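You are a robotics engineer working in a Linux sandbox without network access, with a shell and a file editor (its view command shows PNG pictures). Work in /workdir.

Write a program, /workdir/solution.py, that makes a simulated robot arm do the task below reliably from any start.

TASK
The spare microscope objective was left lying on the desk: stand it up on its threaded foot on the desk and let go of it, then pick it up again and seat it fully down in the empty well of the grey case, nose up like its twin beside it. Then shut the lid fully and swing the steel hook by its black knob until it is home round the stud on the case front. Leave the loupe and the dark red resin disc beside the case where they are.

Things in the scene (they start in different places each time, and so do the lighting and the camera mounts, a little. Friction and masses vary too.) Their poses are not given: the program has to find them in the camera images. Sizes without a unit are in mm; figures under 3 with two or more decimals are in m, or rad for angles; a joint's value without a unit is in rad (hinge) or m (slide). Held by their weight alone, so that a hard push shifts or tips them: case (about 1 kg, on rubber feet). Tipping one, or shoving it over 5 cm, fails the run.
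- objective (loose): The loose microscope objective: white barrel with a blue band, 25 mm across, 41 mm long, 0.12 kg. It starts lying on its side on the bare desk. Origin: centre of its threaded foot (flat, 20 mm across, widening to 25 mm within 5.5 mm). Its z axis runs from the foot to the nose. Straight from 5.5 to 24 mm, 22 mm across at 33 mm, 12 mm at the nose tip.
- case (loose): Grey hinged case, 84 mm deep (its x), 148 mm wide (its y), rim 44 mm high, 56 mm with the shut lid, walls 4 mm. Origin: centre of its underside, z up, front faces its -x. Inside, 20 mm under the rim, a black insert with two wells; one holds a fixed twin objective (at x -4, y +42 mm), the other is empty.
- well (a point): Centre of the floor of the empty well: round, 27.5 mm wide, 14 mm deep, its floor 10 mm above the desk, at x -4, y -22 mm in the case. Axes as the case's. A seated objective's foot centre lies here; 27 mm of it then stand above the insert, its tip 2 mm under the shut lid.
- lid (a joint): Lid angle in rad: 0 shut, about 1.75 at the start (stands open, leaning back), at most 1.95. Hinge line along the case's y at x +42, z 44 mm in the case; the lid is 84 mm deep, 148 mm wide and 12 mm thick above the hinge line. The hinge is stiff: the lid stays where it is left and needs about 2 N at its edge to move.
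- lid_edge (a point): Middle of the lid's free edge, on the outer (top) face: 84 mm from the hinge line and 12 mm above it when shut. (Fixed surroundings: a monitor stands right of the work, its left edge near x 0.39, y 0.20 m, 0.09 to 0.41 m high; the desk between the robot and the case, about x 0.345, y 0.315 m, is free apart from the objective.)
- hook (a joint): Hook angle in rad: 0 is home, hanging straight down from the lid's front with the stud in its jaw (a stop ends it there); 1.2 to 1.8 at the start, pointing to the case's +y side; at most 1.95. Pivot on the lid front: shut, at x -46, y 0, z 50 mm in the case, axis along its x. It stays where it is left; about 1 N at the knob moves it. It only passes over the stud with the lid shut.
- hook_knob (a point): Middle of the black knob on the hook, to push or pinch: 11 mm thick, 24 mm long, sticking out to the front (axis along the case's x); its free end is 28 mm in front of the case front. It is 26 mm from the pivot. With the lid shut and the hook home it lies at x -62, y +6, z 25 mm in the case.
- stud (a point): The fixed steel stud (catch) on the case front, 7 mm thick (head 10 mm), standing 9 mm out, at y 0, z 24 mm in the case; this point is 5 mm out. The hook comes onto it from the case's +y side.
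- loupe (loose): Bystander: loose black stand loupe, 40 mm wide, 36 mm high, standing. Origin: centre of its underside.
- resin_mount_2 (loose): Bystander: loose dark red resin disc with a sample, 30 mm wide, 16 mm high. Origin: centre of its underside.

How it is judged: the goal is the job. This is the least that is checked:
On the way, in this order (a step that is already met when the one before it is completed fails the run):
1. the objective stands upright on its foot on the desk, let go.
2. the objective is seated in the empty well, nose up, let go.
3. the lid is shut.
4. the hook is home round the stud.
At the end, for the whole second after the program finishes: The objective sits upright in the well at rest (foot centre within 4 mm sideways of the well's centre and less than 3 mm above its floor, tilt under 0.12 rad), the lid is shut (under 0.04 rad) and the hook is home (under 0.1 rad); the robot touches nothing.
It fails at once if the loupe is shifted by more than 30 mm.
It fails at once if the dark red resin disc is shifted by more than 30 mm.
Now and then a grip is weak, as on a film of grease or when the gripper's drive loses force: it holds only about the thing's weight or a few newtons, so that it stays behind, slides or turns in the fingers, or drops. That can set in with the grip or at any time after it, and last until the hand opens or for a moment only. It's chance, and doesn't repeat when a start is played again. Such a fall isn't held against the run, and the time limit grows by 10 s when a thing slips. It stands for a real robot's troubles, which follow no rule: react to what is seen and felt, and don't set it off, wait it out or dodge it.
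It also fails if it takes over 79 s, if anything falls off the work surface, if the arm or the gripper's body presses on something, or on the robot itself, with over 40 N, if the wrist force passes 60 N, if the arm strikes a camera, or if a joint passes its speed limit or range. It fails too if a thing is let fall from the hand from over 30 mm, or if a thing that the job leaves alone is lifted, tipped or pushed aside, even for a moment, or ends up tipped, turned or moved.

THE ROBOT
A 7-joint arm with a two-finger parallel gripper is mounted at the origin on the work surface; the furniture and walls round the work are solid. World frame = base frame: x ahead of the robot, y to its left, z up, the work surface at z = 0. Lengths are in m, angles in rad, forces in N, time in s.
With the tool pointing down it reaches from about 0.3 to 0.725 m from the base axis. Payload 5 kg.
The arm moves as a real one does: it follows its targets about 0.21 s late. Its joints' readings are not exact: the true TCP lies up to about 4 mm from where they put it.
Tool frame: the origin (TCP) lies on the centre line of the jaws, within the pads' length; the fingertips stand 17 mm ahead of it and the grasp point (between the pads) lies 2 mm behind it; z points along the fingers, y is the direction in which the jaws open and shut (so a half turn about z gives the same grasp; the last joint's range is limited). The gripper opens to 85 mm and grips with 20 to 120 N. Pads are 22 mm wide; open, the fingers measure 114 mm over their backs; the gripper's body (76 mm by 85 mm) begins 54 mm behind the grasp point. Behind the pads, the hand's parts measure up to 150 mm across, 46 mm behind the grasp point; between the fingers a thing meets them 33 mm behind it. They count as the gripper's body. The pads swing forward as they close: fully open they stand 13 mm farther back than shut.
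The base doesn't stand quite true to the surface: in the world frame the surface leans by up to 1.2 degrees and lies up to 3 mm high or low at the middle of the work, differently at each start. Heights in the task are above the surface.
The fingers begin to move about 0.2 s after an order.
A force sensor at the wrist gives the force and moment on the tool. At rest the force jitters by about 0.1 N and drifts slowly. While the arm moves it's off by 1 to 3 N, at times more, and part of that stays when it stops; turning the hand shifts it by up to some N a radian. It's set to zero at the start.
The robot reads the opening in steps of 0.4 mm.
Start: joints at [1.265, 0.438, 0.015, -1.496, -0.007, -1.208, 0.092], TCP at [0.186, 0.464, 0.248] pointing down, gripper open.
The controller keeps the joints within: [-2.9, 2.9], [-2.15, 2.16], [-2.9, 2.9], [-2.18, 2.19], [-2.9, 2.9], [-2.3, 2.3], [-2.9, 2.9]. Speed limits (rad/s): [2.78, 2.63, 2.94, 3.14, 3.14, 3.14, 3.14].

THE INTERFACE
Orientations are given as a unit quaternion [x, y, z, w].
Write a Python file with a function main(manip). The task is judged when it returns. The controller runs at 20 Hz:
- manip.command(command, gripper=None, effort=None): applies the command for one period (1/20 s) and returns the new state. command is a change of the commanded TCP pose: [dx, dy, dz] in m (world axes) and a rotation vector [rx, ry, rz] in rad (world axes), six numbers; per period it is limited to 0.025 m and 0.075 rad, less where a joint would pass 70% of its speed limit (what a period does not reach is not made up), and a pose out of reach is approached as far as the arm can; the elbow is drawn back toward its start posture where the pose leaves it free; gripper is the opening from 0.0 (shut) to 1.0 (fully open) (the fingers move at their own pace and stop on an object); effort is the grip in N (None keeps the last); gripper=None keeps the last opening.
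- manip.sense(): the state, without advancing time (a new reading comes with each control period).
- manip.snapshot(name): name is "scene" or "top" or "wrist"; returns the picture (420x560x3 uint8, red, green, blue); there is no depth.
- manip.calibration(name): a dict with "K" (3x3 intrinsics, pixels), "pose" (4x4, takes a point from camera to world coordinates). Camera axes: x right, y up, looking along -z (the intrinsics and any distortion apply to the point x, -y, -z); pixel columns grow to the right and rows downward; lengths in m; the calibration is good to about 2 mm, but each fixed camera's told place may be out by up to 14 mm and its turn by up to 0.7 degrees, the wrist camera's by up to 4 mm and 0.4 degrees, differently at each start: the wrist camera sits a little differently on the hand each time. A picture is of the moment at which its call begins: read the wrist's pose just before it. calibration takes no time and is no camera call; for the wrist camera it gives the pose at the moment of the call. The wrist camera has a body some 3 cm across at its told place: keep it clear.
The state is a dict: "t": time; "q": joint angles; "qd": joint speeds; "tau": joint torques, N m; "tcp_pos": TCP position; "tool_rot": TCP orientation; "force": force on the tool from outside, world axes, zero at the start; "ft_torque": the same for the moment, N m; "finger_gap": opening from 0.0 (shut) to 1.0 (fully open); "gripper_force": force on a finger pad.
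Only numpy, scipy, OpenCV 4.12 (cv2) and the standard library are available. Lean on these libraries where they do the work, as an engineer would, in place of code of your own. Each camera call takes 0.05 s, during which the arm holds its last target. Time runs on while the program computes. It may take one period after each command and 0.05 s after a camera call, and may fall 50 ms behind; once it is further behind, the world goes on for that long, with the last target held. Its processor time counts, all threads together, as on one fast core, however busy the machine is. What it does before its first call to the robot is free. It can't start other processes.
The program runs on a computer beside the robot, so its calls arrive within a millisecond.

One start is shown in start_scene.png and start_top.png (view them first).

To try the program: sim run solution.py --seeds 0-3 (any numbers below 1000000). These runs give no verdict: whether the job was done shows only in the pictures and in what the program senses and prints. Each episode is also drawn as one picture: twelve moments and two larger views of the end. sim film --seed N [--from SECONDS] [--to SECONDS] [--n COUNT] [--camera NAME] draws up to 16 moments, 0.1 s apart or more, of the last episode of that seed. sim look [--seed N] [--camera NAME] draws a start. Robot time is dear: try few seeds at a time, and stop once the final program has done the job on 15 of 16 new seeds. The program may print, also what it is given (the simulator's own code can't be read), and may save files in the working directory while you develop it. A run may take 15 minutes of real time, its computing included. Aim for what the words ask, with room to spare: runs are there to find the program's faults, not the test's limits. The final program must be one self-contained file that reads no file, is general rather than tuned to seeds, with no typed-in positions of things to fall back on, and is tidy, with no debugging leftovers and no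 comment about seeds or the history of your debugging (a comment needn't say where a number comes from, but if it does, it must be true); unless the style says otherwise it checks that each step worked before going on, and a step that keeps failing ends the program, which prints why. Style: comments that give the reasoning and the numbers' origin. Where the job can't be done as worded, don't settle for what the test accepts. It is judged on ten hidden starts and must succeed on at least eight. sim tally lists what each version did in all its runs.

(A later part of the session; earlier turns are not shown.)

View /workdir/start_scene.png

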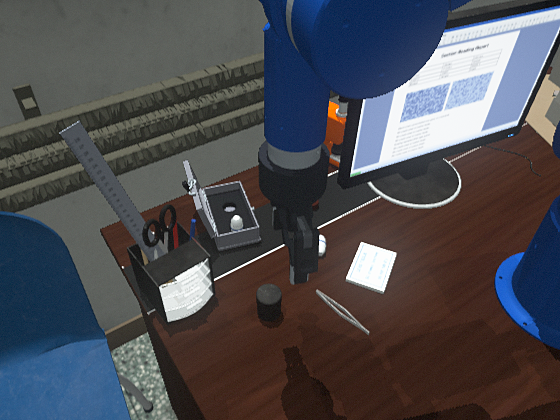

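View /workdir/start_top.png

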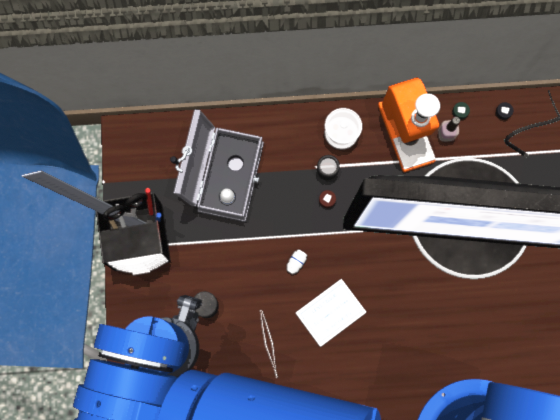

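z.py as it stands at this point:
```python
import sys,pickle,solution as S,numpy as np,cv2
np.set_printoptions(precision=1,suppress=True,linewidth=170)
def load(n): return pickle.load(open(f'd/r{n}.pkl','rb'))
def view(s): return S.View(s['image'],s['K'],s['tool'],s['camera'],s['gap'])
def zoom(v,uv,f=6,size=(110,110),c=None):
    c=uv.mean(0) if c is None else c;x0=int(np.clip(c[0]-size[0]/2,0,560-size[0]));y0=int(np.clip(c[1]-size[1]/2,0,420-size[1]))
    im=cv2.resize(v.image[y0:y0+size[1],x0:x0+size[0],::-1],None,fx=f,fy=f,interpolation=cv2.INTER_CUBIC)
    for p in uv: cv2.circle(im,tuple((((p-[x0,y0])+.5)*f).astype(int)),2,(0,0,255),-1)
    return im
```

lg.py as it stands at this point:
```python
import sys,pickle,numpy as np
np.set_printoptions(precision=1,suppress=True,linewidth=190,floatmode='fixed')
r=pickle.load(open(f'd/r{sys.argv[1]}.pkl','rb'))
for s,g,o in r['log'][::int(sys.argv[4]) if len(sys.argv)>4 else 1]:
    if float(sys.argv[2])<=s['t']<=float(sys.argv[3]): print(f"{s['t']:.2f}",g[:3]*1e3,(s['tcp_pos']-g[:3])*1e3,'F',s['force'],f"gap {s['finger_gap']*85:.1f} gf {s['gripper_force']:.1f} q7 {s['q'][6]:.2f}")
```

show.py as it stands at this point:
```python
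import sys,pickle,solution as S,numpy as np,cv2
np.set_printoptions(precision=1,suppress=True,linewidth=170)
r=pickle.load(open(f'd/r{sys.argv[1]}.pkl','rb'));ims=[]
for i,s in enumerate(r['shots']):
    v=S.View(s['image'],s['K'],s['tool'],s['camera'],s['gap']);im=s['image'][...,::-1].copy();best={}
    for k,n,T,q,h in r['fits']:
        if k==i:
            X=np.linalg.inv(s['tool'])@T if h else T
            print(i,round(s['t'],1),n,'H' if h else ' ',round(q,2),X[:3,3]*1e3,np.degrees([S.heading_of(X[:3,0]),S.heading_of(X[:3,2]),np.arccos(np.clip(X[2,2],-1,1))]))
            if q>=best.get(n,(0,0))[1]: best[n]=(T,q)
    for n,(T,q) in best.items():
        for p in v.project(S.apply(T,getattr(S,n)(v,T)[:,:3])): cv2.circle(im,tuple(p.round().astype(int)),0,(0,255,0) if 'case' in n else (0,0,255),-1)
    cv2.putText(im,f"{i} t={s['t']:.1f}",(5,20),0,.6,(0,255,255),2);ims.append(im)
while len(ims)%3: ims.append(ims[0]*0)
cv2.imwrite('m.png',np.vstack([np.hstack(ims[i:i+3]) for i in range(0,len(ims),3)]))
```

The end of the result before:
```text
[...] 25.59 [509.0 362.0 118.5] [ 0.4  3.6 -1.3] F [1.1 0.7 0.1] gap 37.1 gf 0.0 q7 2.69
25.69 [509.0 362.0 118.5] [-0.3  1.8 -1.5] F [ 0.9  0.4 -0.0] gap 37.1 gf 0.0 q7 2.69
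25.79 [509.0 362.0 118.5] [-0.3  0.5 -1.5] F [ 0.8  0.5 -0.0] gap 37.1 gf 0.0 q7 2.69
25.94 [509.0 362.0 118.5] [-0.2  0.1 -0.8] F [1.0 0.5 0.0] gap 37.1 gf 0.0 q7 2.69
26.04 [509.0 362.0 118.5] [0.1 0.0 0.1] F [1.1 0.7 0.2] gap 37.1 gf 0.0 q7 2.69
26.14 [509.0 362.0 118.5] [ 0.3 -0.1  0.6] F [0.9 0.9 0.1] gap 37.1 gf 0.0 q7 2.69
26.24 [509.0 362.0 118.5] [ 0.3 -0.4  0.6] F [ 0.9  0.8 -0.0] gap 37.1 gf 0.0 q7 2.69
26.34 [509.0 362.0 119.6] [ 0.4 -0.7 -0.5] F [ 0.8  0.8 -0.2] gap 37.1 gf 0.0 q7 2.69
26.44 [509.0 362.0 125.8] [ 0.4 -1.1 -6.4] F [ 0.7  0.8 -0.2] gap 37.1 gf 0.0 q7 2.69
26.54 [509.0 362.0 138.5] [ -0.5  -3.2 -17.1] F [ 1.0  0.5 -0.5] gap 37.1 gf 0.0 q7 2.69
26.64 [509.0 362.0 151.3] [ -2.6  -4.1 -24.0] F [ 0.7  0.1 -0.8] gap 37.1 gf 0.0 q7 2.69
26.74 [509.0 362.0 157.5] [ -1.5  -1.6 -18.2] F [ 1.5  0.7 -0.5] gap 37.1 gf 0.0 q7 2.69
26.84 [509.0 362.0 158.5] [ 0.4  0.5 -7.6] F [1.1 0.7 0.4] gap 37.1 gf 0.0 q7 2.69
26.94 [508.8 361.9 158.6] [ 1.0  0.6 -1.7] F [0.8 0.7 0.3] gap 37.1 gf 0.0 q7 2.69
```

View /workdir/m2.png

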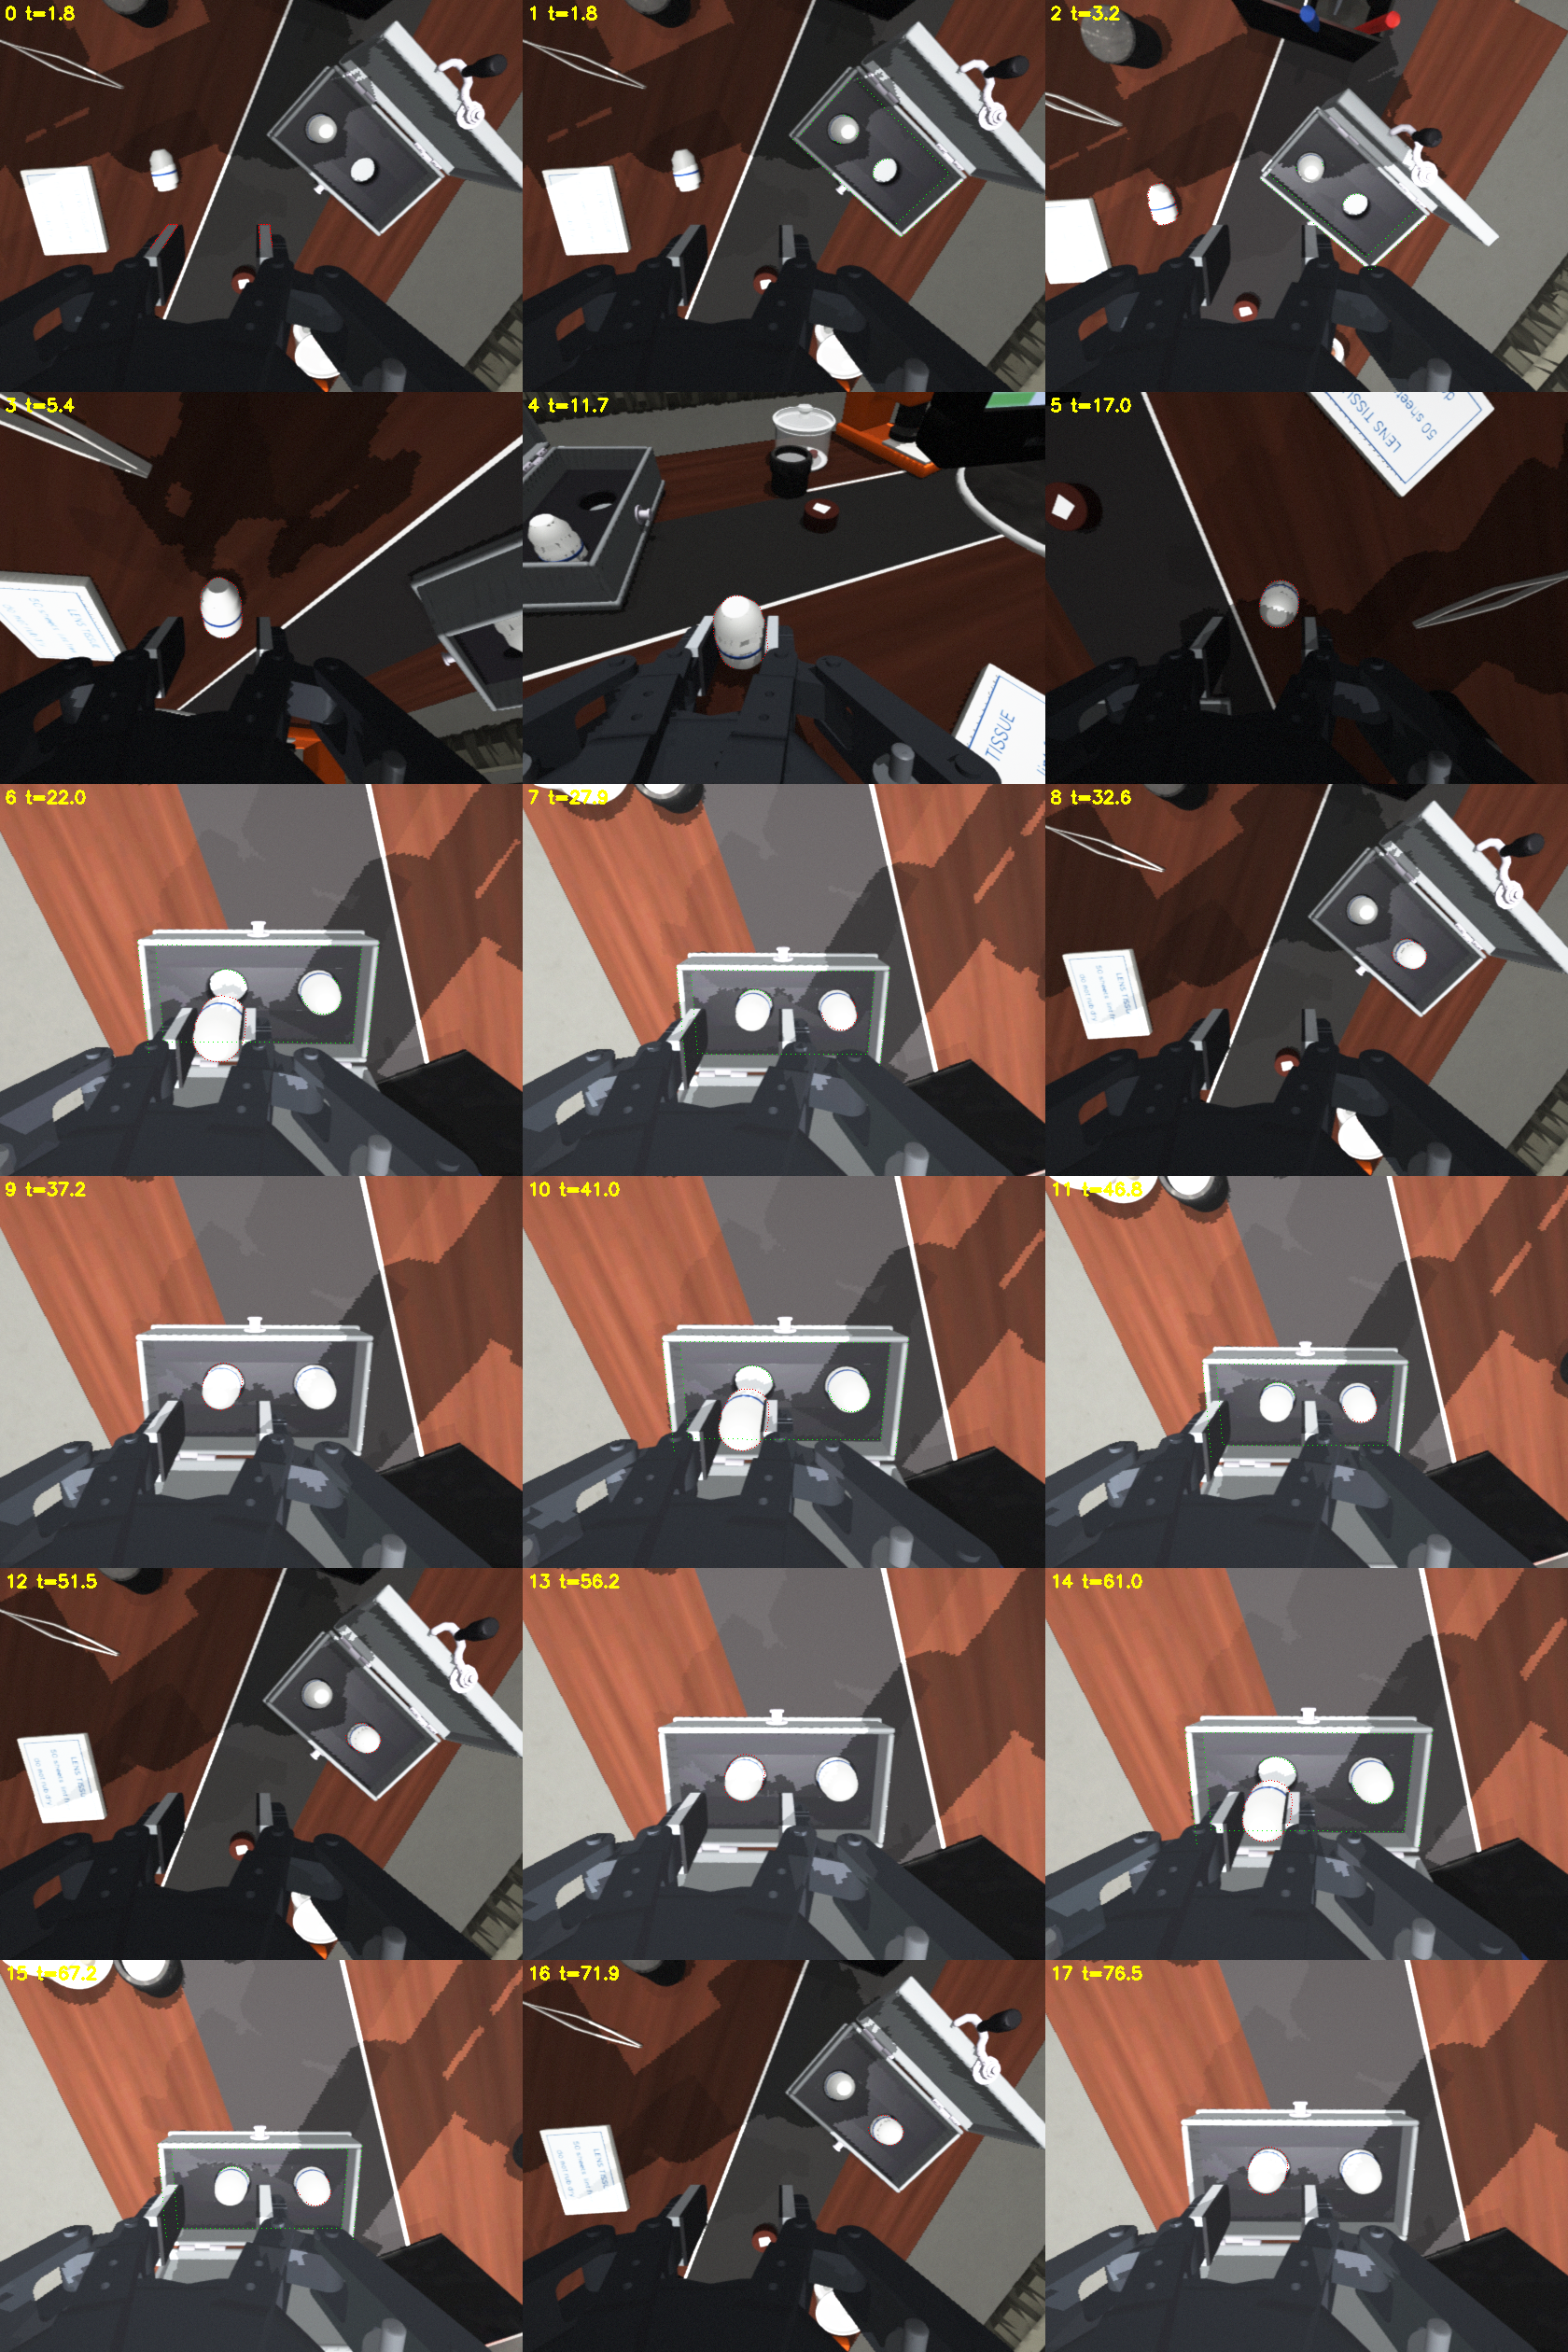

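```bash
cd /workdir; python3 - <<'E'
from z import *
np.set_printoptions(precision=2)
r=load(223685)
for s,g,o in r['log'][::8]:
    if s['t']<37: print(f"{s['t']:.1f}",g[:3]*1e3//1,np.degrees(g[3:])//1,'err',((s['tcp_pos']-g[:3])*1e3).round(1),'q',s['q'],round(np.abs(s['qd']).max(),2),round(np.linalg.norm(s['force']),1))
for n in (223685,221078):
  for s,g,o in load(n)['log']:
    if np.linalg.norm(s['force'])>14: print(n,s['t'],s['force'],s['finger_gap'])
E
python3 lg.py 221078 54 61.5 2; python3 show.py 223685 | head -20
```

```text
0.1 [185. 463. 247.] [-1.  0. 68.] err [-0.2  0.1  0.1] q [ 1.27  0.44  0.02 -1.5  -0.01 -1.21  0.09] 0.0 0.0
0.5 [235. 432. 234.] [-1.  0. 78.] err [-33.5  22.6   9.7] q [ 1.23  0.44  0.02 -1.51 -0.01 -1.19 -0.02] 0.8 0.7
0.8 [315. 383. 212.] [-1.  0. 95.] err [-38.8  26.5  14.9] q [ 1.04  0.44  0.03 -1.56 -0.01 -1.14 -0.45] 1.16 0.4
1.2 [388. 338. 191.] [ -1.   0. 110.] err [-33.5  20.1  12.7] q [ 0.83  0.48  0.06 -1.57 -0.03 -1.1  -0.91] 1.04 0.8
1.6 [395. 333. 190.] [ -1.   0. 112.] err [-2.4 -0.9  2.5] q [ 0.73  0.51  0.08 -1.55 -0.04 -1.08 -1.13] 0.13 0.1
2.4 [359. 323. 190.] [  0.  -1. 119.] err [31.5  9.1 -2.5] q [ 0.73  0.51  0.08 -1.57 -0.04 -1.07 -1.17] 0.34 0.8
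2.8 [351. 321.  99.] [  0.  -1. 120.] err [ 5.8  5.4 52.3] q [ 0.78  0.49  0.07 -1.73 -0.04 -0.91 -1.24] 0.59 1.1
3.2 [351. 321.  62.] [  0.  -1. 120.] err [ 1.5  2.4 10.4] q [ 0.8   0.62  0.05 -1.79 -0.04 -0.72 -1.25] 0.19 0.6
3.6 [351. 321.  62.] [  0.  -1. 120.] err [0.7 1.1 2. ] q [ 0.81  0.64  0.03 -1.8  -0.02 -0.7  -1.26] 0.03 0.3
4.0 [351. 321.  59.] [  0.  -1. 120.] err [-1.1 -1.   2.6] q [ 0.82  0.65  0.02 -1.8  -0.01 -0.7  -1.27] 0.02 0.4
4.4 [351. 320.  30.] [  0.  -1. 120.] err [ 1.8  2.4 15.9] q [ 0.82  0.68  0.01 -1.8  -0.01 -0.66 -1.27] 0.17 0.2
4.8 [351. 319.  14.] [  0.  -1. 120.] err [0.1 0.4 4.3] q [ 0.83  0.73  0.   -1.81  0.   -0.6  -1.28] 0.08 0.8
5.2 [351. 319.  14.] [  0.  -1. 120.] err [0.  0.2 1. ] q [ 0.83  0.74 -0.   -1.81  0.01 -0.59 -1.28] 0.02 0.2
5.6 [351. 319.  14.] [  0.  -1. 120.] err [-1. -1. -0.] q [ 0.83  0.75 -0.01 -1.81  0.01 -0.59 -1.29] 0.02 0.4
6.0 [351. 319.  14.] [  0.  -1. 120.] err [0.2 0.3 0.4] q [ 0.84  0.75 -0.01 -1.8   0.02 -0.59 -1.29] 0.01 0.3
6.4 [351. 319.  17.] [  0.  -1. 120.] err [ 0.7  0.9 -1.7] q [ 0.84  0.75 -0.02 -1.8   0.02 -0.59 -1.3 ] 0.01 0.9
6.8 [351. 319.  32.] [  0.  -1. 120.] err [ -1.4  -1.4 -13. ] q [ 0.84  0.74 -0.02 -1.8   0.03 -0.61 -1.3 ] 0.11 1.2
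7.2 [350. 317.  34.] [  0.   0. 125.] err [1.9 3.4 0.6] q [ 0.85  0.71 -0.03 -1.79  0.03 -0.64 -1.31] 0.18 0.9
7.6 [344. 303.  34.] [  0.   0. 151.] err [3.1 6.  1.8] q [ 0.8   0.68  0.03 -1.85 -0.04 -0.62 -1.58] 0.94 0.7
8.2 [343. 300.  34.] [  0.   0. 156.] err [ 0.6 -0.1  1.8] q [ 0.75  0.65  0.08 -1.9  -0.09 -0.59 -1.83] 0.07 0.7
8.6 [343. 300.  20.] [  0.   0. 156.] err [1.  2.2 9.5] q [ 0.75  0.66  0.08 -1.9  -0.08 -0.57 -1.85] 0.14 1.4
9.0 [343. 300.  20.] [  0.   0. 156.] err [-1.  -0.4  0.5] q [ 0.77  0.69  0.06 -1.9  -0.06 -0.56 -1.87] 0.05 0.9
9.4 [343. 300.  19.] [  0.   0. 156.] err [0.1 0.3 1.2] q [ 0.78  0.69  0.04 -1.89 -0.04 -0.56 -1.89] 0.04 0.9
9.8 [343. 300.  17.] [  0.   0. 156.] err [-0.1 -0.   1.3] q [ 0.79  0.7   0.03 -1.88 -0.03 -0.56 -1.9 ] 0.04 1.2
10.2 [343. 300.  16.] [  0.   0. 156.] err [0.2 0.3 1.3] q [ 0.8   0.71  0.01 -1.88 -0.01 -0.55 -1.91] 0.03 1.0
10.6 [343. 300.  14.] [  0.   0. 156.] err [0.2 0.3 1.3] q [ 0.81  0.71  0.01 -1.87  0.   -0.55 -1.92] 0.03 1.0
11.0 [343. 300.  15.] [  0.   0. 156.] err [0.5 0.5 0.2] q [ 0.81  0.72 -0.   -1.87  0.01 -0.55 -1.93] 0.03 1.0
11.4 [343. 300.  18.] [  0.   0. 156.] err [ 0.9  1.  -3.3] q [ 0.82  0.72 -0.01 -1.87  0.02 -0.55 -1.94] 0.02 0.2
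11.8 [343. 300.  60.] [  0.   0. 156.] err [  0.2   0.2 -15.4] q [ 0.83  0.66 -0.02 -1.85  0.03 -0.62 -1.95] 0.29 1.2
12.2 [332. 305.  68.] [ -5. -11. 156.] err [10.7 -1.7 -5.2] q [ 0.89  0.63 -0.07 -1.86  0.01 -0.64 -1.89] 0.76 1.5
12.6 [316. 312.  63.] [-14. -31. 156.] err [ 2.4 -1.6 14.2] q [ 1.52  0.79 -0.47 -1.92 -0.18 -0.51 -1.39] 1.53 0.8
13.0 [319. 311.  47.] [-14. -31. 156.] err [-1.2  2.7  3.1] q [ 1.67  0.97 -0.56 -1.94 -0.22 -0.41 -1.22] 0.1 0.3
13.4 [319. 311.  47.] [-14. -31. 156.] err [0.5 0.4 0.1] q [ 1.67  0.98 -0.57 -1.94 -0.22 -0.39 -1.21] 0.01 0.4
13.8 [332. 306.  30.] [-13. -31. 158.] err [-6.6  3.3  9.3] q [ 1.66  1.   -0.57 -1.95 -0.23 -0.35 -1.22] 0.23 0.5
14.2 [338. 303.  21.] [-12. -31. 159.] err [ 0. -1.  1.] q [ 1.63  1.06 -0.57 -1.97 -0.23 -0.27 -1.25] 0.09 0.5
14.6 [338. 303.  21.] [-12. -31. 159.] err [ 1.2 -1.8 -0.5] q [ 1.63  1.06 -0.58 -1.97 -0.22 -0.26 -1.26] 0.05 0.7
15.0 [338. 303.  21.] [-12. -31. 159.] err [ 1.8 -2.8 -0.9] q [ 1.63  1.07 -0.58 -1.96 -0.2  -0.26 -1.28] 0.04 0.3
15.4 [338. 303.  21.] [-12. -31. 159.] err [ 1.1  0.  -0.9] q [ 1.64  1.07 -0.58 -1.96 -0.18 -0.26 -1.29] 0.03 0.4
15.8 [338. 303.  24.] [-12. -31. 159.] err [ 1.2  0.3 -3.3] q [ 1.64  1.07 -0.59 -1.96 -0.17 -0.26 -1.3 ] 0.06 0.9
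16.2 [334. 305.  40.] [-12. -31. 159.] err [  4.   -3.5 -14. ] q [ 1.64  1.06 -0.59 -1.96 -0.16 -0.28 -1.32] 0.13 1.2
16.6 [332. 306.  49.] [-12. -31. 159.] err [ 1.3  0.6 -1.9] q [ 1.66  1.01 -0.6  -1.96 -0.16 -0.32 -1.33] 0.04 0.8
17.0 [331. 305.  48.] [-13. -34. 137.] err [1.1 2.  2.3] q [ 1.7   1.03 -0.64 -1.94 -0.09 -0.33 -1.21] 0.72 1.4
17.4 [331. 305.  46.] [-15. -38. 108.] err [0.9 1.3 1.7] q [ 1.8   1.16 -0.74 -1.9   0.11 -0.34 -0.85] 0.99 1.5
17.8 [330. 305.  45.] [-17. -41.  79.] err [0.7 1.5 1.5] q [ 1.89  1.3  -0.83 -1.85  0.3  -0.37 -0.43] 1.09 1.0
18.2 [330. 305.  44.] [-19. -45.  49.] err [0.5 1.6 1.3] q [ 1.96  1.44 -0.91 -1.81  0.44 -0.42  0.03] 1.19 1.2
18.6 [329. 305.  42.] [-21. -49.  20.] err [0.4 1.7 1.1] q [ 2.01  1.57 -0.99 -1.76  0.54 -0.49  0.52] 1.27 1.0
19.0 [328. 305.  41.] [-23. -52.  -9.] err [0.3 1.8 0.9] q [ 2.06  1.69 -1.05 -1.71  0.6  -0.56  1.05] 1.33 1.7
19.4 [328. 305.  40.] [-24. -54. -24.] err [0.2 2.1 0. ] q [ 2.08  1.78 -1.08 -1.67  0.61 -0.61  1.52] 0.77 2.6
19.8 [328. 305.  40.] [-24. -54. -24.] err [0.1 3.5 1.9] q [ 2.09  1.75 -1.04 -1.68  0.49 -0.6   1.7 ] 0.32 1.2
20.2 [328. 305.  40.] [-24. -54. -24.] err [-0.3  4.6  2.5] q [ 2.08  1.7  -0.98 -1.7   0.36 -0.57  1.81] 0.32 1.2
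20.7 [328. 305.  38.] [-23. -54. -24.] err [ 1.2 -0.3  2.2] q [ 2.06  1.65 -0.92 -1.73  0.25 -0.54  1.9 ] 0.22 1.0
21.1 [327. 307.  20.] [-23. -53. -24.] err [ 1.3 -1.2  5.8] q [ 2.05  1.63 -0.87 -1.74  0.16 -0.52  1.99] 0.21 0.9
21.5 [327. 307.  20.] [-23. -53. -24.] err [ 2.  -1.6  2.3] q [ 2.04  1.61 -0.84 -1.75  0.08 -0.51  2.06] 0.19 24.7
21.9 [327. 307.  20.] [-23. -53. -24.] err [ 2.  -1.6  2.3] q [ 2.03  1.59 -0.82 -1.77  0.01 -0.5   2.12] 0.17 26.1
22.3 [327. 307.  20.] [-23. -53. -24.] err [ 2.  -1.7  2.3] q [ 2.02  1.57 -0.79 -1.78 -0.05 -0.5   2.18] 0.15 25.9
22.7 [327. 307.  18.] [-23. -53. -24.] err [ 2.1 -1.8  3.4] q [ 2.01  1.55 -0.78 -1.79 -0.11 -0.5   2.22] 0.13 29.2
23.1 [327. 307.  22.] [-23. -53. -24.] err [ 1.  -0.4 -1.4] q [ 2.    1.53 -0.76 -1.8  -0.16 -0.49  2.26] 0.12 0.5
23.5 [310. 314.  34.] [-23. -53. -24.] err [ 16.5  -6.  -12.4] q [ 2.    1.51 -0.74 -1.81 -0.2  -0.49  2.3 ] 0.16 0.8
23.9 [293. 322.  46.] [-23. -53. -24.] err [ 3.1 -1.4 -2.8] q [ 2.05  1.43 -0.71 -1.81 -0.24 -0.59  2.33] 0.11 0.7
24.3 [302. 317.  54.] [-18. -42. -42.] err [-6.   2.5 -5.7] q [ 2.01  1.35 -0.71 -1.84 -0.23 -0.56  2.39] 0.47 1.1
24.7 [316. 311.  63.] [-12. -28. -66.] err [-6.2  1.5 -5. ] q [ 1.83  1.11 -0.68 -1.89 -0.11 -0.47  2.45] 0.65 1.0
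25.1 [329. 305.  73.] [ -6. -13. -90.] err [-7.1 -1.3 -7. ] q [ 1.53  0.87 -0.55 -1.87  0.03 -0.5   2.47] 0.87 1.4
25.5 [340. 299.  82.] [  -1.   -1. -110.] err [-4.5 -1.6 -5.1] q [ 1.17  0.72 -0.38 -1.78  0.2  -0.68  2.49] 0.8 1.3
25.9 [341. 299.  82.] [   0.    0. -111.] err [ 0.4 -2.1 -1.3] q [ 1.03  0.7  -0.3  -1.73  0.25 -0.77  2.53] 0.1 0.1
26.3 [341. 299.  82.] [   0.    0. -111.] err [2.  1.9 0.3] q [ 1.    0.69 -0.27 -1.73  0.23 -0.78  2.55] 0.07 0.7
26.7 [341. 299.  82.] [   0.    0. -111.] err [ 0.5 -0.6 -0.2] q [ 0.98  0.67 -0.24 -1.74  0.2  -0.77  2.58] 0.05 0.6
27.1 [339. 299.  59.] [   0.    0. -111.] err [ 3.3  1.5 16.2] q [ 0.97  0.67 -0.21 -1.76  0.19 -0.74  2.59] 0.16 0.6
27.5 [337. 299.  31.] [   0.    0. -111.] err [ 1.8 -0.6 11.2] q [ 0.95  0.72 -0.18 -1.79  0.18 -0.67  2.6 ] 0.18 0.7
27.9 [337. 299.  29.] [   0.    0. -111.] err [ 1.1 -0.5 -0. ] q [ 0.94  0.74 -0.16 -1.8   0.17 -0.63  2.61] 0.03 0.7
28.3 [337. 299.  29.] [   0.    0. -111.] err [ 0.5 -1.2 -2. ] q [ 0.93  0.74 -0.15 -1.8   0.16 -0.63  2.62] 0.03 0.6
28.7 [337. 299.  29.] [   0.    0. -111.] err [ 0.6 -1.  -1.8] q [ 0.92  0.74 -0.14 -1.81  0.15 -0.62  2.63] 0.03 0.2
29.1 [337. 299.  29.] [   0.    0. -111.] err [ 1.  -0.5 -1.3] q [ 0.92  0.74 -0.13 -1.81  0.14 -0.62  2.64] 0.02 0.5
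29.5 [337. 299.  36.] [   0.    0. -111.] err [ 2.2  0.6 -5.1] q [ 0.91  0.73 -0.13 -1.81  0.13 -0.62  2.64] 0.03 1.0
29.9 [337. 299.  91.] [   0.    0. -111.] err [ -2.1  -1.7 -26.1] q [ 0.91  0.66 -0.13 -1.81  0.11 -0.71  2.66] 0.33 2.7
30.3 [360. 312.  92.] [   0.    0. -111.] err [-19.  -10.4   0.1] q [ 0.92  0.61 -0.14 -1.77  0.1  -0.78  2.67] 0.2 1.7
30.7 [447. 357.  92.] [   0.    0. -113.] err [-40.  -22.4   4.1] q [ 0.84  0.72 -0.09 -1.54  0.06 -0.9   2.68] 0.81 1.2
31.1 [480. 375.  92.] [   0.    0. -113.] err [-4.8 -4.5  2. ] q [ 0.75  0.85 -0.02 -1.26 -0.   -1.04  2.7 ] 0.3 1.4
31.6 [480. 375.  92.] [   0.    0. -113.] err [ 0.9 -0.4  0.8] q [ 0.74  0.86 -0.   -1.23 -0.01 -1.06  2.71] 0.01 1.2
32.0 [480. 374.  66.] [   0.    0. -113.] err [ 2.9  1.4 16.5] q [ 0.74  0.88  0.   -1.24 -0.02 -1.05  2.71] 0.16 1.2
32.4 [480. 374.  57.] [   0.    0. -113.] err [ 0.8 -0.7  0.7] q [ 0.73  0.91  0.01 -1.26 -0.02 -1.    2.71] 0.04 1.2
32.8 [480. 374.  57.] [   0.    0. -113.] err [ 1.1 -0.4 -0.6] q [ 0.73  0.91  0.01 -1.26 -0.02 -0.99  2.72] 0.01 1.0
33.2 [480. 374.  57.] [   0.    0. -113.] err [ 0.9 -0.6 -1.2] q [ 0.73  0.91  0.01 -1.26 -0.02 -0.99  2.72] 0.01 1.1
33.6 [480. 374.  56.] [   0.    0. -113.] err [ 0.7 -0.7 -0.9] q [ 0.73  0.91  0.02 -1.26 -0.03 -0.99  2.72] 0.01 1.1
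34.0 [480. 374.  53.] [   0.    0. -113.] err [ 1.3 -0.2  1.5] q [ 0.73  0.91  0.02 -1.27 -0.03 -0.99  2.72] 0.02 1.0
34.4 [480. 374.  50.] [   0.    0. -113.] err [ 1.3 -0.2  1.5] q [ 0.73  0.91  0.02 -1.27 -0.03 -0.98  2.72] 0.02 1.2
34.8 [480. 374.  47.] [   0.    0. -113.] err [ 1.  -0.3  0.9] q [ 0.72  0.92  0.02 -1.27 -0.03 -0.97  2.72] 0.02 1.2
35.2 [480. 374.  43.] [   0.    0. -113.] err [ 1.  -0.3  0.8] q [ 0.72  0.92  0.02 -1.27 -0.04 -0.97  2.73] 0.02 2.3
35.6 [480. 374.  43.] [   0.    0. -113.] err [ 1.  -0.3 -0. ] q [ 0.72  0.92  0.03 -1.27 -0.04 -0.97  2.73] 0.01 2.9
36.0 [480. 374.  41.] [   0.    0. -113.] err [ 1.  -0.4  0. ] q [ 0.72  0.92  0.03 -1.27 -0.04 -0.96  2.73] 0.01 3.1
36.4 [480. 374.  40.] [   0.    0. -113.] err [ 1.1 -0.3 -0.1] q [ 0.72  0.92  0.03 -1.28 -0.04 -0.96  2.73] 0.0 11.2
36.8 [480. 374.  40.] [   0.    0. -113.] err [ 1.4 -0.6 -0.8] q [ 0.72  0.92  0.03 -1.28 -0.04 -0.96  2.73] 0.01 0.6
223685 21.1833 [-6.09  2.56 17.32] 0.2708196721311475
223685 21.2333 [-4.49  2.41 15.82] 0.2708196721311475
223685 21.2833 [-5.42  1.36 16.19] 0.2708196721311475
223685 21.3333 [-6.85  1.34 18.58] 0.2708196721311475
223685 21.3833 [-7.71  1.56 21.27] 0.2708196721311475
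223685 21.4333 [-7.74  1.46 22.88] 0.2708196721311475
223685 21.4833 [-7.82  1.39 23.42] 0.2708196721311475
223685 21.5333 [-7.9   1.37 23.67] 0.2708196721311475
223685 21.5833 [-8.19  1.38 23.96] 0.2708196721311475
223685 21.6333 [-8.27  1.43 24.25] 0.2708196721311475
223685 21.6833 [-8.37  1.42 24.49] 0.2708196721311475
223685 21.7333 [-8.33  1.49 24.48] 0.2708196721311475
223685 21.7833 [-8.44  1.43 24.57] 0.2708196721311475
223685 21.8333 [-8.34  1.4  24.47] 0.2708196721311475
223685 21.8833 [-8.39  1.34 24.64] 0.2708196721311475
223685 21.9333 [-8.44  1.4  24.56] 0.2708196721311475
223685 21.9833 [-8.4   1.41 24.53] 0.2708196721311475
223685 22.0333 [-8.42  1.46 24.53] 0.2708196721311475
223685 22.0833 [-8.39  1.46 24.48] 0.2708196721311475
223685 22.1333 [-8.47  1.38 24.5 ] 0.2708196721311475
223685 22.1833 [-8.52  1.43 24.47] 0.2708196721311475
223685 22.2333 [-8.46  1.38 24.45] 0.2708196721311475
223685 22.2833 [-8.51  1.4  24.46] 0.2708196721311475
223685 22.3333 [-8.43  1.37 24.36] 0.2708196721311475
223685 22.3833 [-8.36  1.38 24.44] 0.2708196721311475
223685 22.4333 [-8.52  1.33 24.37] 0.2708196721311475
223685 22.4833 [-8.59  1.41 24.56] 0.2708196721311475
223685 22.5333 [-8.98  1.48 25.28] 0.2708196721311475
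223685 22.5833 [-9.56  1.69 26.44] 0.2708196721311475
223685 22.6333 [-7.22  1.44 25.83] 0.2708196721311475
223685 22.6833 [-8.27  2.14 27.9 ] 0.2708196721311475
223685 22.7333 [-9.96  2.53 29.38] 0.2708196721311475
223685 22.7833 [-6.16  1.2  24.61] 0.2708196721311475
223685 22.8333 [-3.59  0.29 18.26] 0.2708196721311475
221078 12.375 [-1.25  1.75 14.14] 0.2708196721311475
221078 12.425 [-2.08  1.87 15.52] 0.2708196721311475
221078 12.475 [-2.03  1.91 14.21] 0.2708196721311475
221078 18.025 [-4.29  0.55 19.4 ] 0.27540983606557373
221078 18.075 [-6.54  0.22 24.25] 0.27540983606557373
221078 18.125 [-8.53 -0.48 27.7 ] 0.27540983606557373
221078 18.175 [-3.58 -1.04 13.7 ] 0.27540983606557373
54.00 [413.4 326.1  88.5] [ 1.2  8.2 12.2] F [-0.9 -1.3 -0.1] gap 0.0 gf 0.0 q7 2.55
54.10 [413.4 326.1  88.3] [0.1 4.4 6.9] F [-0.3 -0.1 -0.2] gap 0.0 gf 0.0 q7 2.54
54.20 [413.4 326.1  87.1] [0.2 2.4 4.5] F [ 0.0 -0.1  0.3] gap 0.0 gf 0.0 q7 2.54
54.30 [413.4 326.1  84.3] [0.4 1.4 5.1] F [ 0.1 -0.4  0.1] gap 0.0 gf 0.0 q7 2.54
54.40 [413.0 326.2  80.7] [0.9 0.9 6.8] F [-0.0 -0.1  0.1] gap 0.0 gf 0.0 q7 2.53
54.50 [411.3 326.6  77.1] [2.7 0.0 7.6] F [-0.3 -0.1  0.5] gap 0.0 gf 0.0 q7 2.53
54.60 [410.2 326.9  73.3] [ 3.4 -1.2  7.7] F [-0.3 -0.5  0.7] gap 0.0 gf 0.0 q7 2.53
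54.70 [409.7 327.1  69.4] [ 3.4 -2.3  7.8] F [ 0.3  0.0 -0.2] gap 0.0 gf 0.0 q7 2.53
54.80 [409.8 327.1  65.4] [ 2.3 -1.9  8.1] F [0.3 0.1 0.3] gap 0.0 gf 0.0 q7 2.53
54.90 [410.5 326.9  61.5] [ 0.5 -0.6  8.2] F [-0.3  0.0  0.4] gap 0.0 gf 0.0 q7 2.53
55.00 [411.7 326.6  57.8] [-1.2  0.5  8.0] F [-0.6 -0.6  0.7] gap 0.0 gf 0.2 q7 2.53
55.10 [413.2 326.2  54.8] [-2.4  1.0  7.1] F [-0.5  0.2  0.4] gap 0.0 gf 0.2 q7 2.53
55.20 [414.2 326.0  53.1] [-3.2  1.3  5.0] F [ 0.6 -0.4  0.7] gap 0.0 gf 0.3 q7 2.53
55.30 [414.5 325.9  52.6] [-3.7  1.2  2.4] F [ 0.2 -0.4  0.9] gap 0.0 gf 0.3 q7 2.53
55.40 [414.5 325.9  52.6] [-3.8  1.0  0.5] F [0.2 0.3 0.8] gap 0.0 gf 0.3 q7 2.53
55.50 [414.3 326.0  53.3] [-3.1  0.2 -1.0] F [-0.3  0.1  0.3] gap 0.0 gf 0.2 q7 2.52
55.60 [413.6 326.1  55.0] [-1.7 -0.6 -2.6] F [-0.4 -0.2  0.1] gap 0.0 gf 0.0 q7 2.52
55.70 [412.9 326.3  56.8] [ 0.4 -0.9 -3.7] F [-0.3 -0.4  0.1] gap 0.0 gf 0.0 q7 2.52
55.80 [412.6 326.4  57.5] [ 1.2 -1.0 -4.1] F [-0.2 -0.4  0.1] gap 0.0 gf 0.0 q7 2.52
55.90 [412.4 326.4  57.5] [ 1.5 -1.2 -4.2] F [-0.3 -0.2  0.0] gap 0.0 gf 0.0 q7 2.52
56.00 [409.1 327.3  57.5] [ 4.8 -2.1 -3.1] F [ 0.0 -0.4  0.2] gap 0.0 gf 0.0 q7 2.52
56.10 [401.2 329.3  57.5] [12.7 -3.2 -0.7] F [ 0.2 -0.7 -0.5] gap 0.0 gf 0.0 q7 2.52
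56.20 [393.3 331.3  57.5] [17.2 -2.6  1.5] F [ 0.8 -0.2 -0.3] gap 0.0 gf 0.0 q7 2.53
56.30 [390.1 332.2  57.4] [10.9 -2.8  1.2] F [-0.6 -0.1  0.5] gap 0.0 gf 0.0 q7 2.54
56.40 [389.8 332.2  57.3] [ 4.0 -1.0  1.1] F [-0.4 -0.2  0.4] gap 0.0 gf 0.0 q7 2.54
56.50 [389.9 332.2  54.8] [1.3 0.6 3.8] F [-0.3 -0.1  0.2] gap 0.0 gf 0.0 q7 2.55
56.60 [389.9 332.3  48.7] [1.2 1.2 9.4] F [-0.2  0.1  0.2] gap 0.0 gf 0.0 q7 2.55
56.70 [389.9 332.3  42.6] [ 2.3  2.0 14.8] F [-0.1 -0.3  0.5] gap 0.0 gf 0.0 q7 2.55
56.80 [389.9 332.3  40.1] [ 2.4  2.0 13.0] F [ 0.1 -0.4  0.5] gap 0.0 gf 0.0 q7 2.55
56.90 [389.9 332.3  40.0] [1.1 0.8 6.3] F [-0.6 -0.0 -0.5] gap 0.0 gf 0.0 q7 2.55
57.00 [390.4 332.2  40.1] [-0.4 -0.0  1.7] F [-0.1 -0.5 -0.1] gap 0.0 gf 0.0 q7 2.55
57.10 [391.7 331.8  40.5] [-1.8  0.3  0.0] F [-0.1 -0.4 -0.1] gap 0.0 gf 0.0 q7 2.55
57.20 [394.0 331.2  41.3] [-4.1  0.9 -0.8] F [-0.2 -0.2  0.2] gap 0.0 gf 0.0 q7 2.55
57.30 [396.5 330.6  41.8] [-6.3  1.1 -1.2] F [-0.0 -0.1 -0.1] gap 0.0 gf 0.0 q7 2.54
57.40 [398.1 330.2  39.4] [-5.9  2.4  1.9] F [-0.8 -0.3 -0.2] gap 0.0 gf 0.0 q7 2.54
57.50 [400.0 329.7  37.3] [-3.7  3.3  4.2] F [ 0.1 -0.2 -0.2] gap 0.0 gf 0.0 q7 2.54
57.60 [402.1 329.2  35.3] [-3.5  1.7  4.4] F [-1.0  0.9 -0.0] gap -0.0 gf 0.3 q7 2.53
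57.70 [404.2 328.6  33.5] [-3.6  0.3  3.9] F [-0.6 -0.2 -0.3] gap -0.0 gf 0.4 q7 2.53
57.80 [405.8 328.2  31.7] [-2.9 -0.7  3.9] F [-1.1  0.4 -0.1] gap -0.0 gf 0.4 q7 2.53
57.90 [406.8 328.0  30.6] [-1.9 -1.4  3.4] F [-0.5  0.3  0.2] gap -0.0 gf 0.3 q7 2.53
58.00 [407.1 327.9  30.3] [-1.0 -1.9  2.3] F [ 0.0 -0.4  0.3] gap -0.0 gf 0.2 q7 2.52
58.10 [407.1 327.9  30.3] [-1.0 -1.3  1.1] F [-0.6 -0.3  0.1] gap -0.0 gf 0.2 q7 2.52
58.20 [407.1 327.9  30.3] [-1.1 -0.7  0.7] F [-0.5 -0.3  0.3] gap -0.0 gf 0.1 q7 2.52
58.30 [407.1 327.9  30.3] [-0.9 -0.6  0.6] F [-0.8 -0.6  0.3] gap -0.0 gf 0.3 q7 2.52
58.40 [407.1 327.9  30.3] [-0.9 -0.5  0.6] F [-0.9 -0.5  0.2] gap -0.0 gf 0.3 q7 2.52
58.50 [407.1 327.9  30.3] [-0.8 -0.4  0.6] F [-0.8 -0.6  0.3] gap -0.0 gf 0.3 q7 2.52
58.60 [407.2 327.9  30.3] [-0.4  0.1  0.5] F [-0.8 -0.6  0.2] gap -0.0 gf 0.3 q7 2.52
58.70 [407.5 327.8  30.3] [-0.5  0.3  0.5] F [-1.1 -0.7  0.2] gap -0.0 gf 0.3 q7 2.52
58.80 [407.8 327.7  30.3] [-0.6  0.5  0.5] F [-0.9 -0.5  0.1] gap -0.0 gf 0.3 q7 2.52
58.90 [408.1 327.7  30.3] [-0.7  0.8  0.5] F [-1.2 -0.6  0.1] gap -0.0 gf 0.3 q7 2.52
59.00 [408.4 327.6  30.3] [-0.7  1.1  0.5] F [-0.9 -0.7  0.1] gap -0.0 gf 0.3 q7 2.52
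59.10 [408.7 327.5  30.3] [-0.8  1.4  0.5] F [-0.9 -0.5  0.1] gap -0.0 gf 0.3 q7 2.52
59.20 [409.0 327.4  30.3] [-0.5  1.3  0.5] F [-1.1 -0.1 -0.3] gap -0.0 gf 0.3 q7 2.52
59.30 [409.3 327.4  30.3] [-0.3  1.2  0.5] F [-0.9 -0.2 -0.2] gap -0.0 gf 0.3 q7 2.52
59.40 [409.5 327.3  30.3] [-0.1  1.2  0.5] F [-1.1 -0.3 -0.3] gap -0.0 gf 0.3 q7 2.51
59.50 [409.8 327.2  30.3] [-0.1  1.3  0.5] F [-1.1 -0.5 -0.1] gap -0.0 gf 0.3 q7 2.51
59.60 [410.1 327.1  30.3] [0.0 1.5 0.5] F [-1.1 -0.4 -0.1] gap -0.0 gf 0.3 q7 2.51
59.70 [410.4 327.1  30.3] [0.1 1.6 0.5] F [-1.1 -0.2  0.1] gap -0.0 gf 0.3 q7 2.51
59.80 [410.7 327.0  30.3] [0.0 1.9 0.5] F [-0.9 -0.6  0.1] gap -0.0 gf 0.3 q7 2.51
59.90 [411.0 326.9  30.3] [0.1 2.0 0.5] F [-1.2 -0.3  0.0] gap -0.0 gf 0.3 q7 2.51
60.00 [411.3 326.8  30.3] [0.1 2.0 0.5] F [-0.7  0.0 -0.0] gap -0.0 gf 0.2 q7 2.51
60.10 [411.5 326.8  30.3] [-0.4  1.7  0.5] F [-0.5  0.1  0.0] gap -0.0 gf 0.1 q7 2.51
60.20 [411.8 326.7  30.3] [-0.5  1.5  0.5] F [-0.8  0.4  0.2] gap -0.0 gf 0.3 q7 2.51
60.30 [412.1 326.6  30.3] [-0.7  1.4  0.4] F [-0.7  0.4  0.0] gap -0.0 gf 0.3 q7 2.51
60.40 [412.4 326.6  30.3] [-0.7  1.2  0.4] F [-1.0  0.4 -0.2] gap -0.0 gf 0.3 q7 2.51
60.50 [412.7 326.5  30.3] [-0.2  0.4  0.5] F [-1.0  0.3 -0.0] gap -0.0 gf 0.3 q7 2.51
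60.60 [413.0 326.4  30.3] [-0.2  0.1  0.6] F [-0.8  0.4 -0.1] gap -0.0 gf 0.3 q7 2.51
60.70 [413.3 326.3  30.3] [-0.3  0.1  0.6] F [-1.9  1.1 -0.2] gap -0.0 gf 0.9 q7 2.51
60.80 [413.6 326.3  30.3] [-0.5  0.2  0.5] F [-2.5  1.1  0.1] gap -0.0 gf 1.2 q7 2.51
60.90 [413.2 326.4  30.3] [ 0.1 -0.0  0.5] F [-3.2  1.2  0.2] gap -0.0 gf 1.5 q7 2.51
61.00 [412.2 326.6  30.3] [ 1.2 -0.3  0.5] F [-3.2  1.2  0.4] gap -0.0 gf 1.5 q7 2.51
61.10 [408.8 327.5  30.3] [ 4.6 -1.2  0.5] F [-3.2  1.0  0.4] gap -0.0 gf 1.5 q7 2.51
61.20 [404.6 328.5  30.2] [ 8.7 -2.2  0.5] F [-2.5 -0.1  0.4] gap -0.0 gf 1.2 q7 2.51
61.30 [402.5 329.1  30.2] [ 7.6 -2.8 -0.4] F [0.0 0.0 0.8] gap 0.0 gf 0.0 q7 2.51
61.40 [402.3 329.2  30.5] [ 2.9 -3.1 -2.5] F [-0.3 -0.4  0.3] gap 0.0 gf 0.0 q7 2.52
61.50 [402.2 329.2  34.0] [-0.1 -2.1 -6.2] F [-0.1 -0.5  0.1] gap 0.0 gf 0.0 q7 2.52
0 1.7 pad_edges H 1.0 [-3.3  0.2 -3.6] [  0.  -60.8   0. ]
1 1.8 open_case_edges   0.87 [460.9 388.4   0. ] [67.5 95.1  0.2]
1 1.8 open_case_edges   0.88 [460.7 388.4   0.4] [67.5 80.9  0.3]
1 1.8 open_case_edges   0.87 [460.8 388.4   0.2] [67.5 92.   0.3]
1 1.8 objective_edges   0.64 [341.5 344.5  11.9] [ 81.4 -66.4  90. ]
1 1.8 objective_edges   1.0 [359.6 308.8  10.3] [-52.9 120.9  90. ]
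1 1.8 objective_edges   0.16 [347.3 329.8   0.6] [  4.  116.4   0. ]
2 3.8 objective_edges   0.98 [358.9 306.9   7.6] [133.  120.6  90. ]
3 7.9 objective_edges H 0.58 [-15.1  -0.2   8.3] [-5.8 -0.  91. ]
3 7.9 objective_edges H 0.81 [-14.9  -0.1   9.7] [-1.2 -0.  95. ]
4 13.3 objective_edges   0.93 [359.1 296.1  10.1] [-38.9 159.5  90. ]
5 20.4 objective_edges H 0.66 [-9.6  0.8 20.2] [ -0.1   0.  122.6]
5 20.4 objective_edges H 0.84 [-11.9  -0.2  24.4] [ -0.1   0.  121.1]
6 26.6 objective_edges   1.0 [337.2 299.8  -4.7] [ -0.7 -85.    0. ]
7 31.4 objective_edges H 0.79 [-0.2  0.6 33.2] [-109.8   -2.6  178.2]
7 31.4 open_case_edges   0.92 [460.8 387.6  -2.5] [ 67.4 -66.    0.9]
8 38.6 open_case_edges   0.9 [460.8 387.2  -2.5] [ 67.5 -59.4   0.7]
8 38.6 open_case_edges   0.9 [460.8 387.2  -2.5] [ 67.5 -58.6   0.7]
8 38.6 open_case_edges   0.9 [460.8 387.2  -2.5] [ 67.5 -58.4   0.7]
8 38.6 sunk_objective_edges   0.0 [479.7 375.    7.2] [ 67.5 -59.4   0.7]
```

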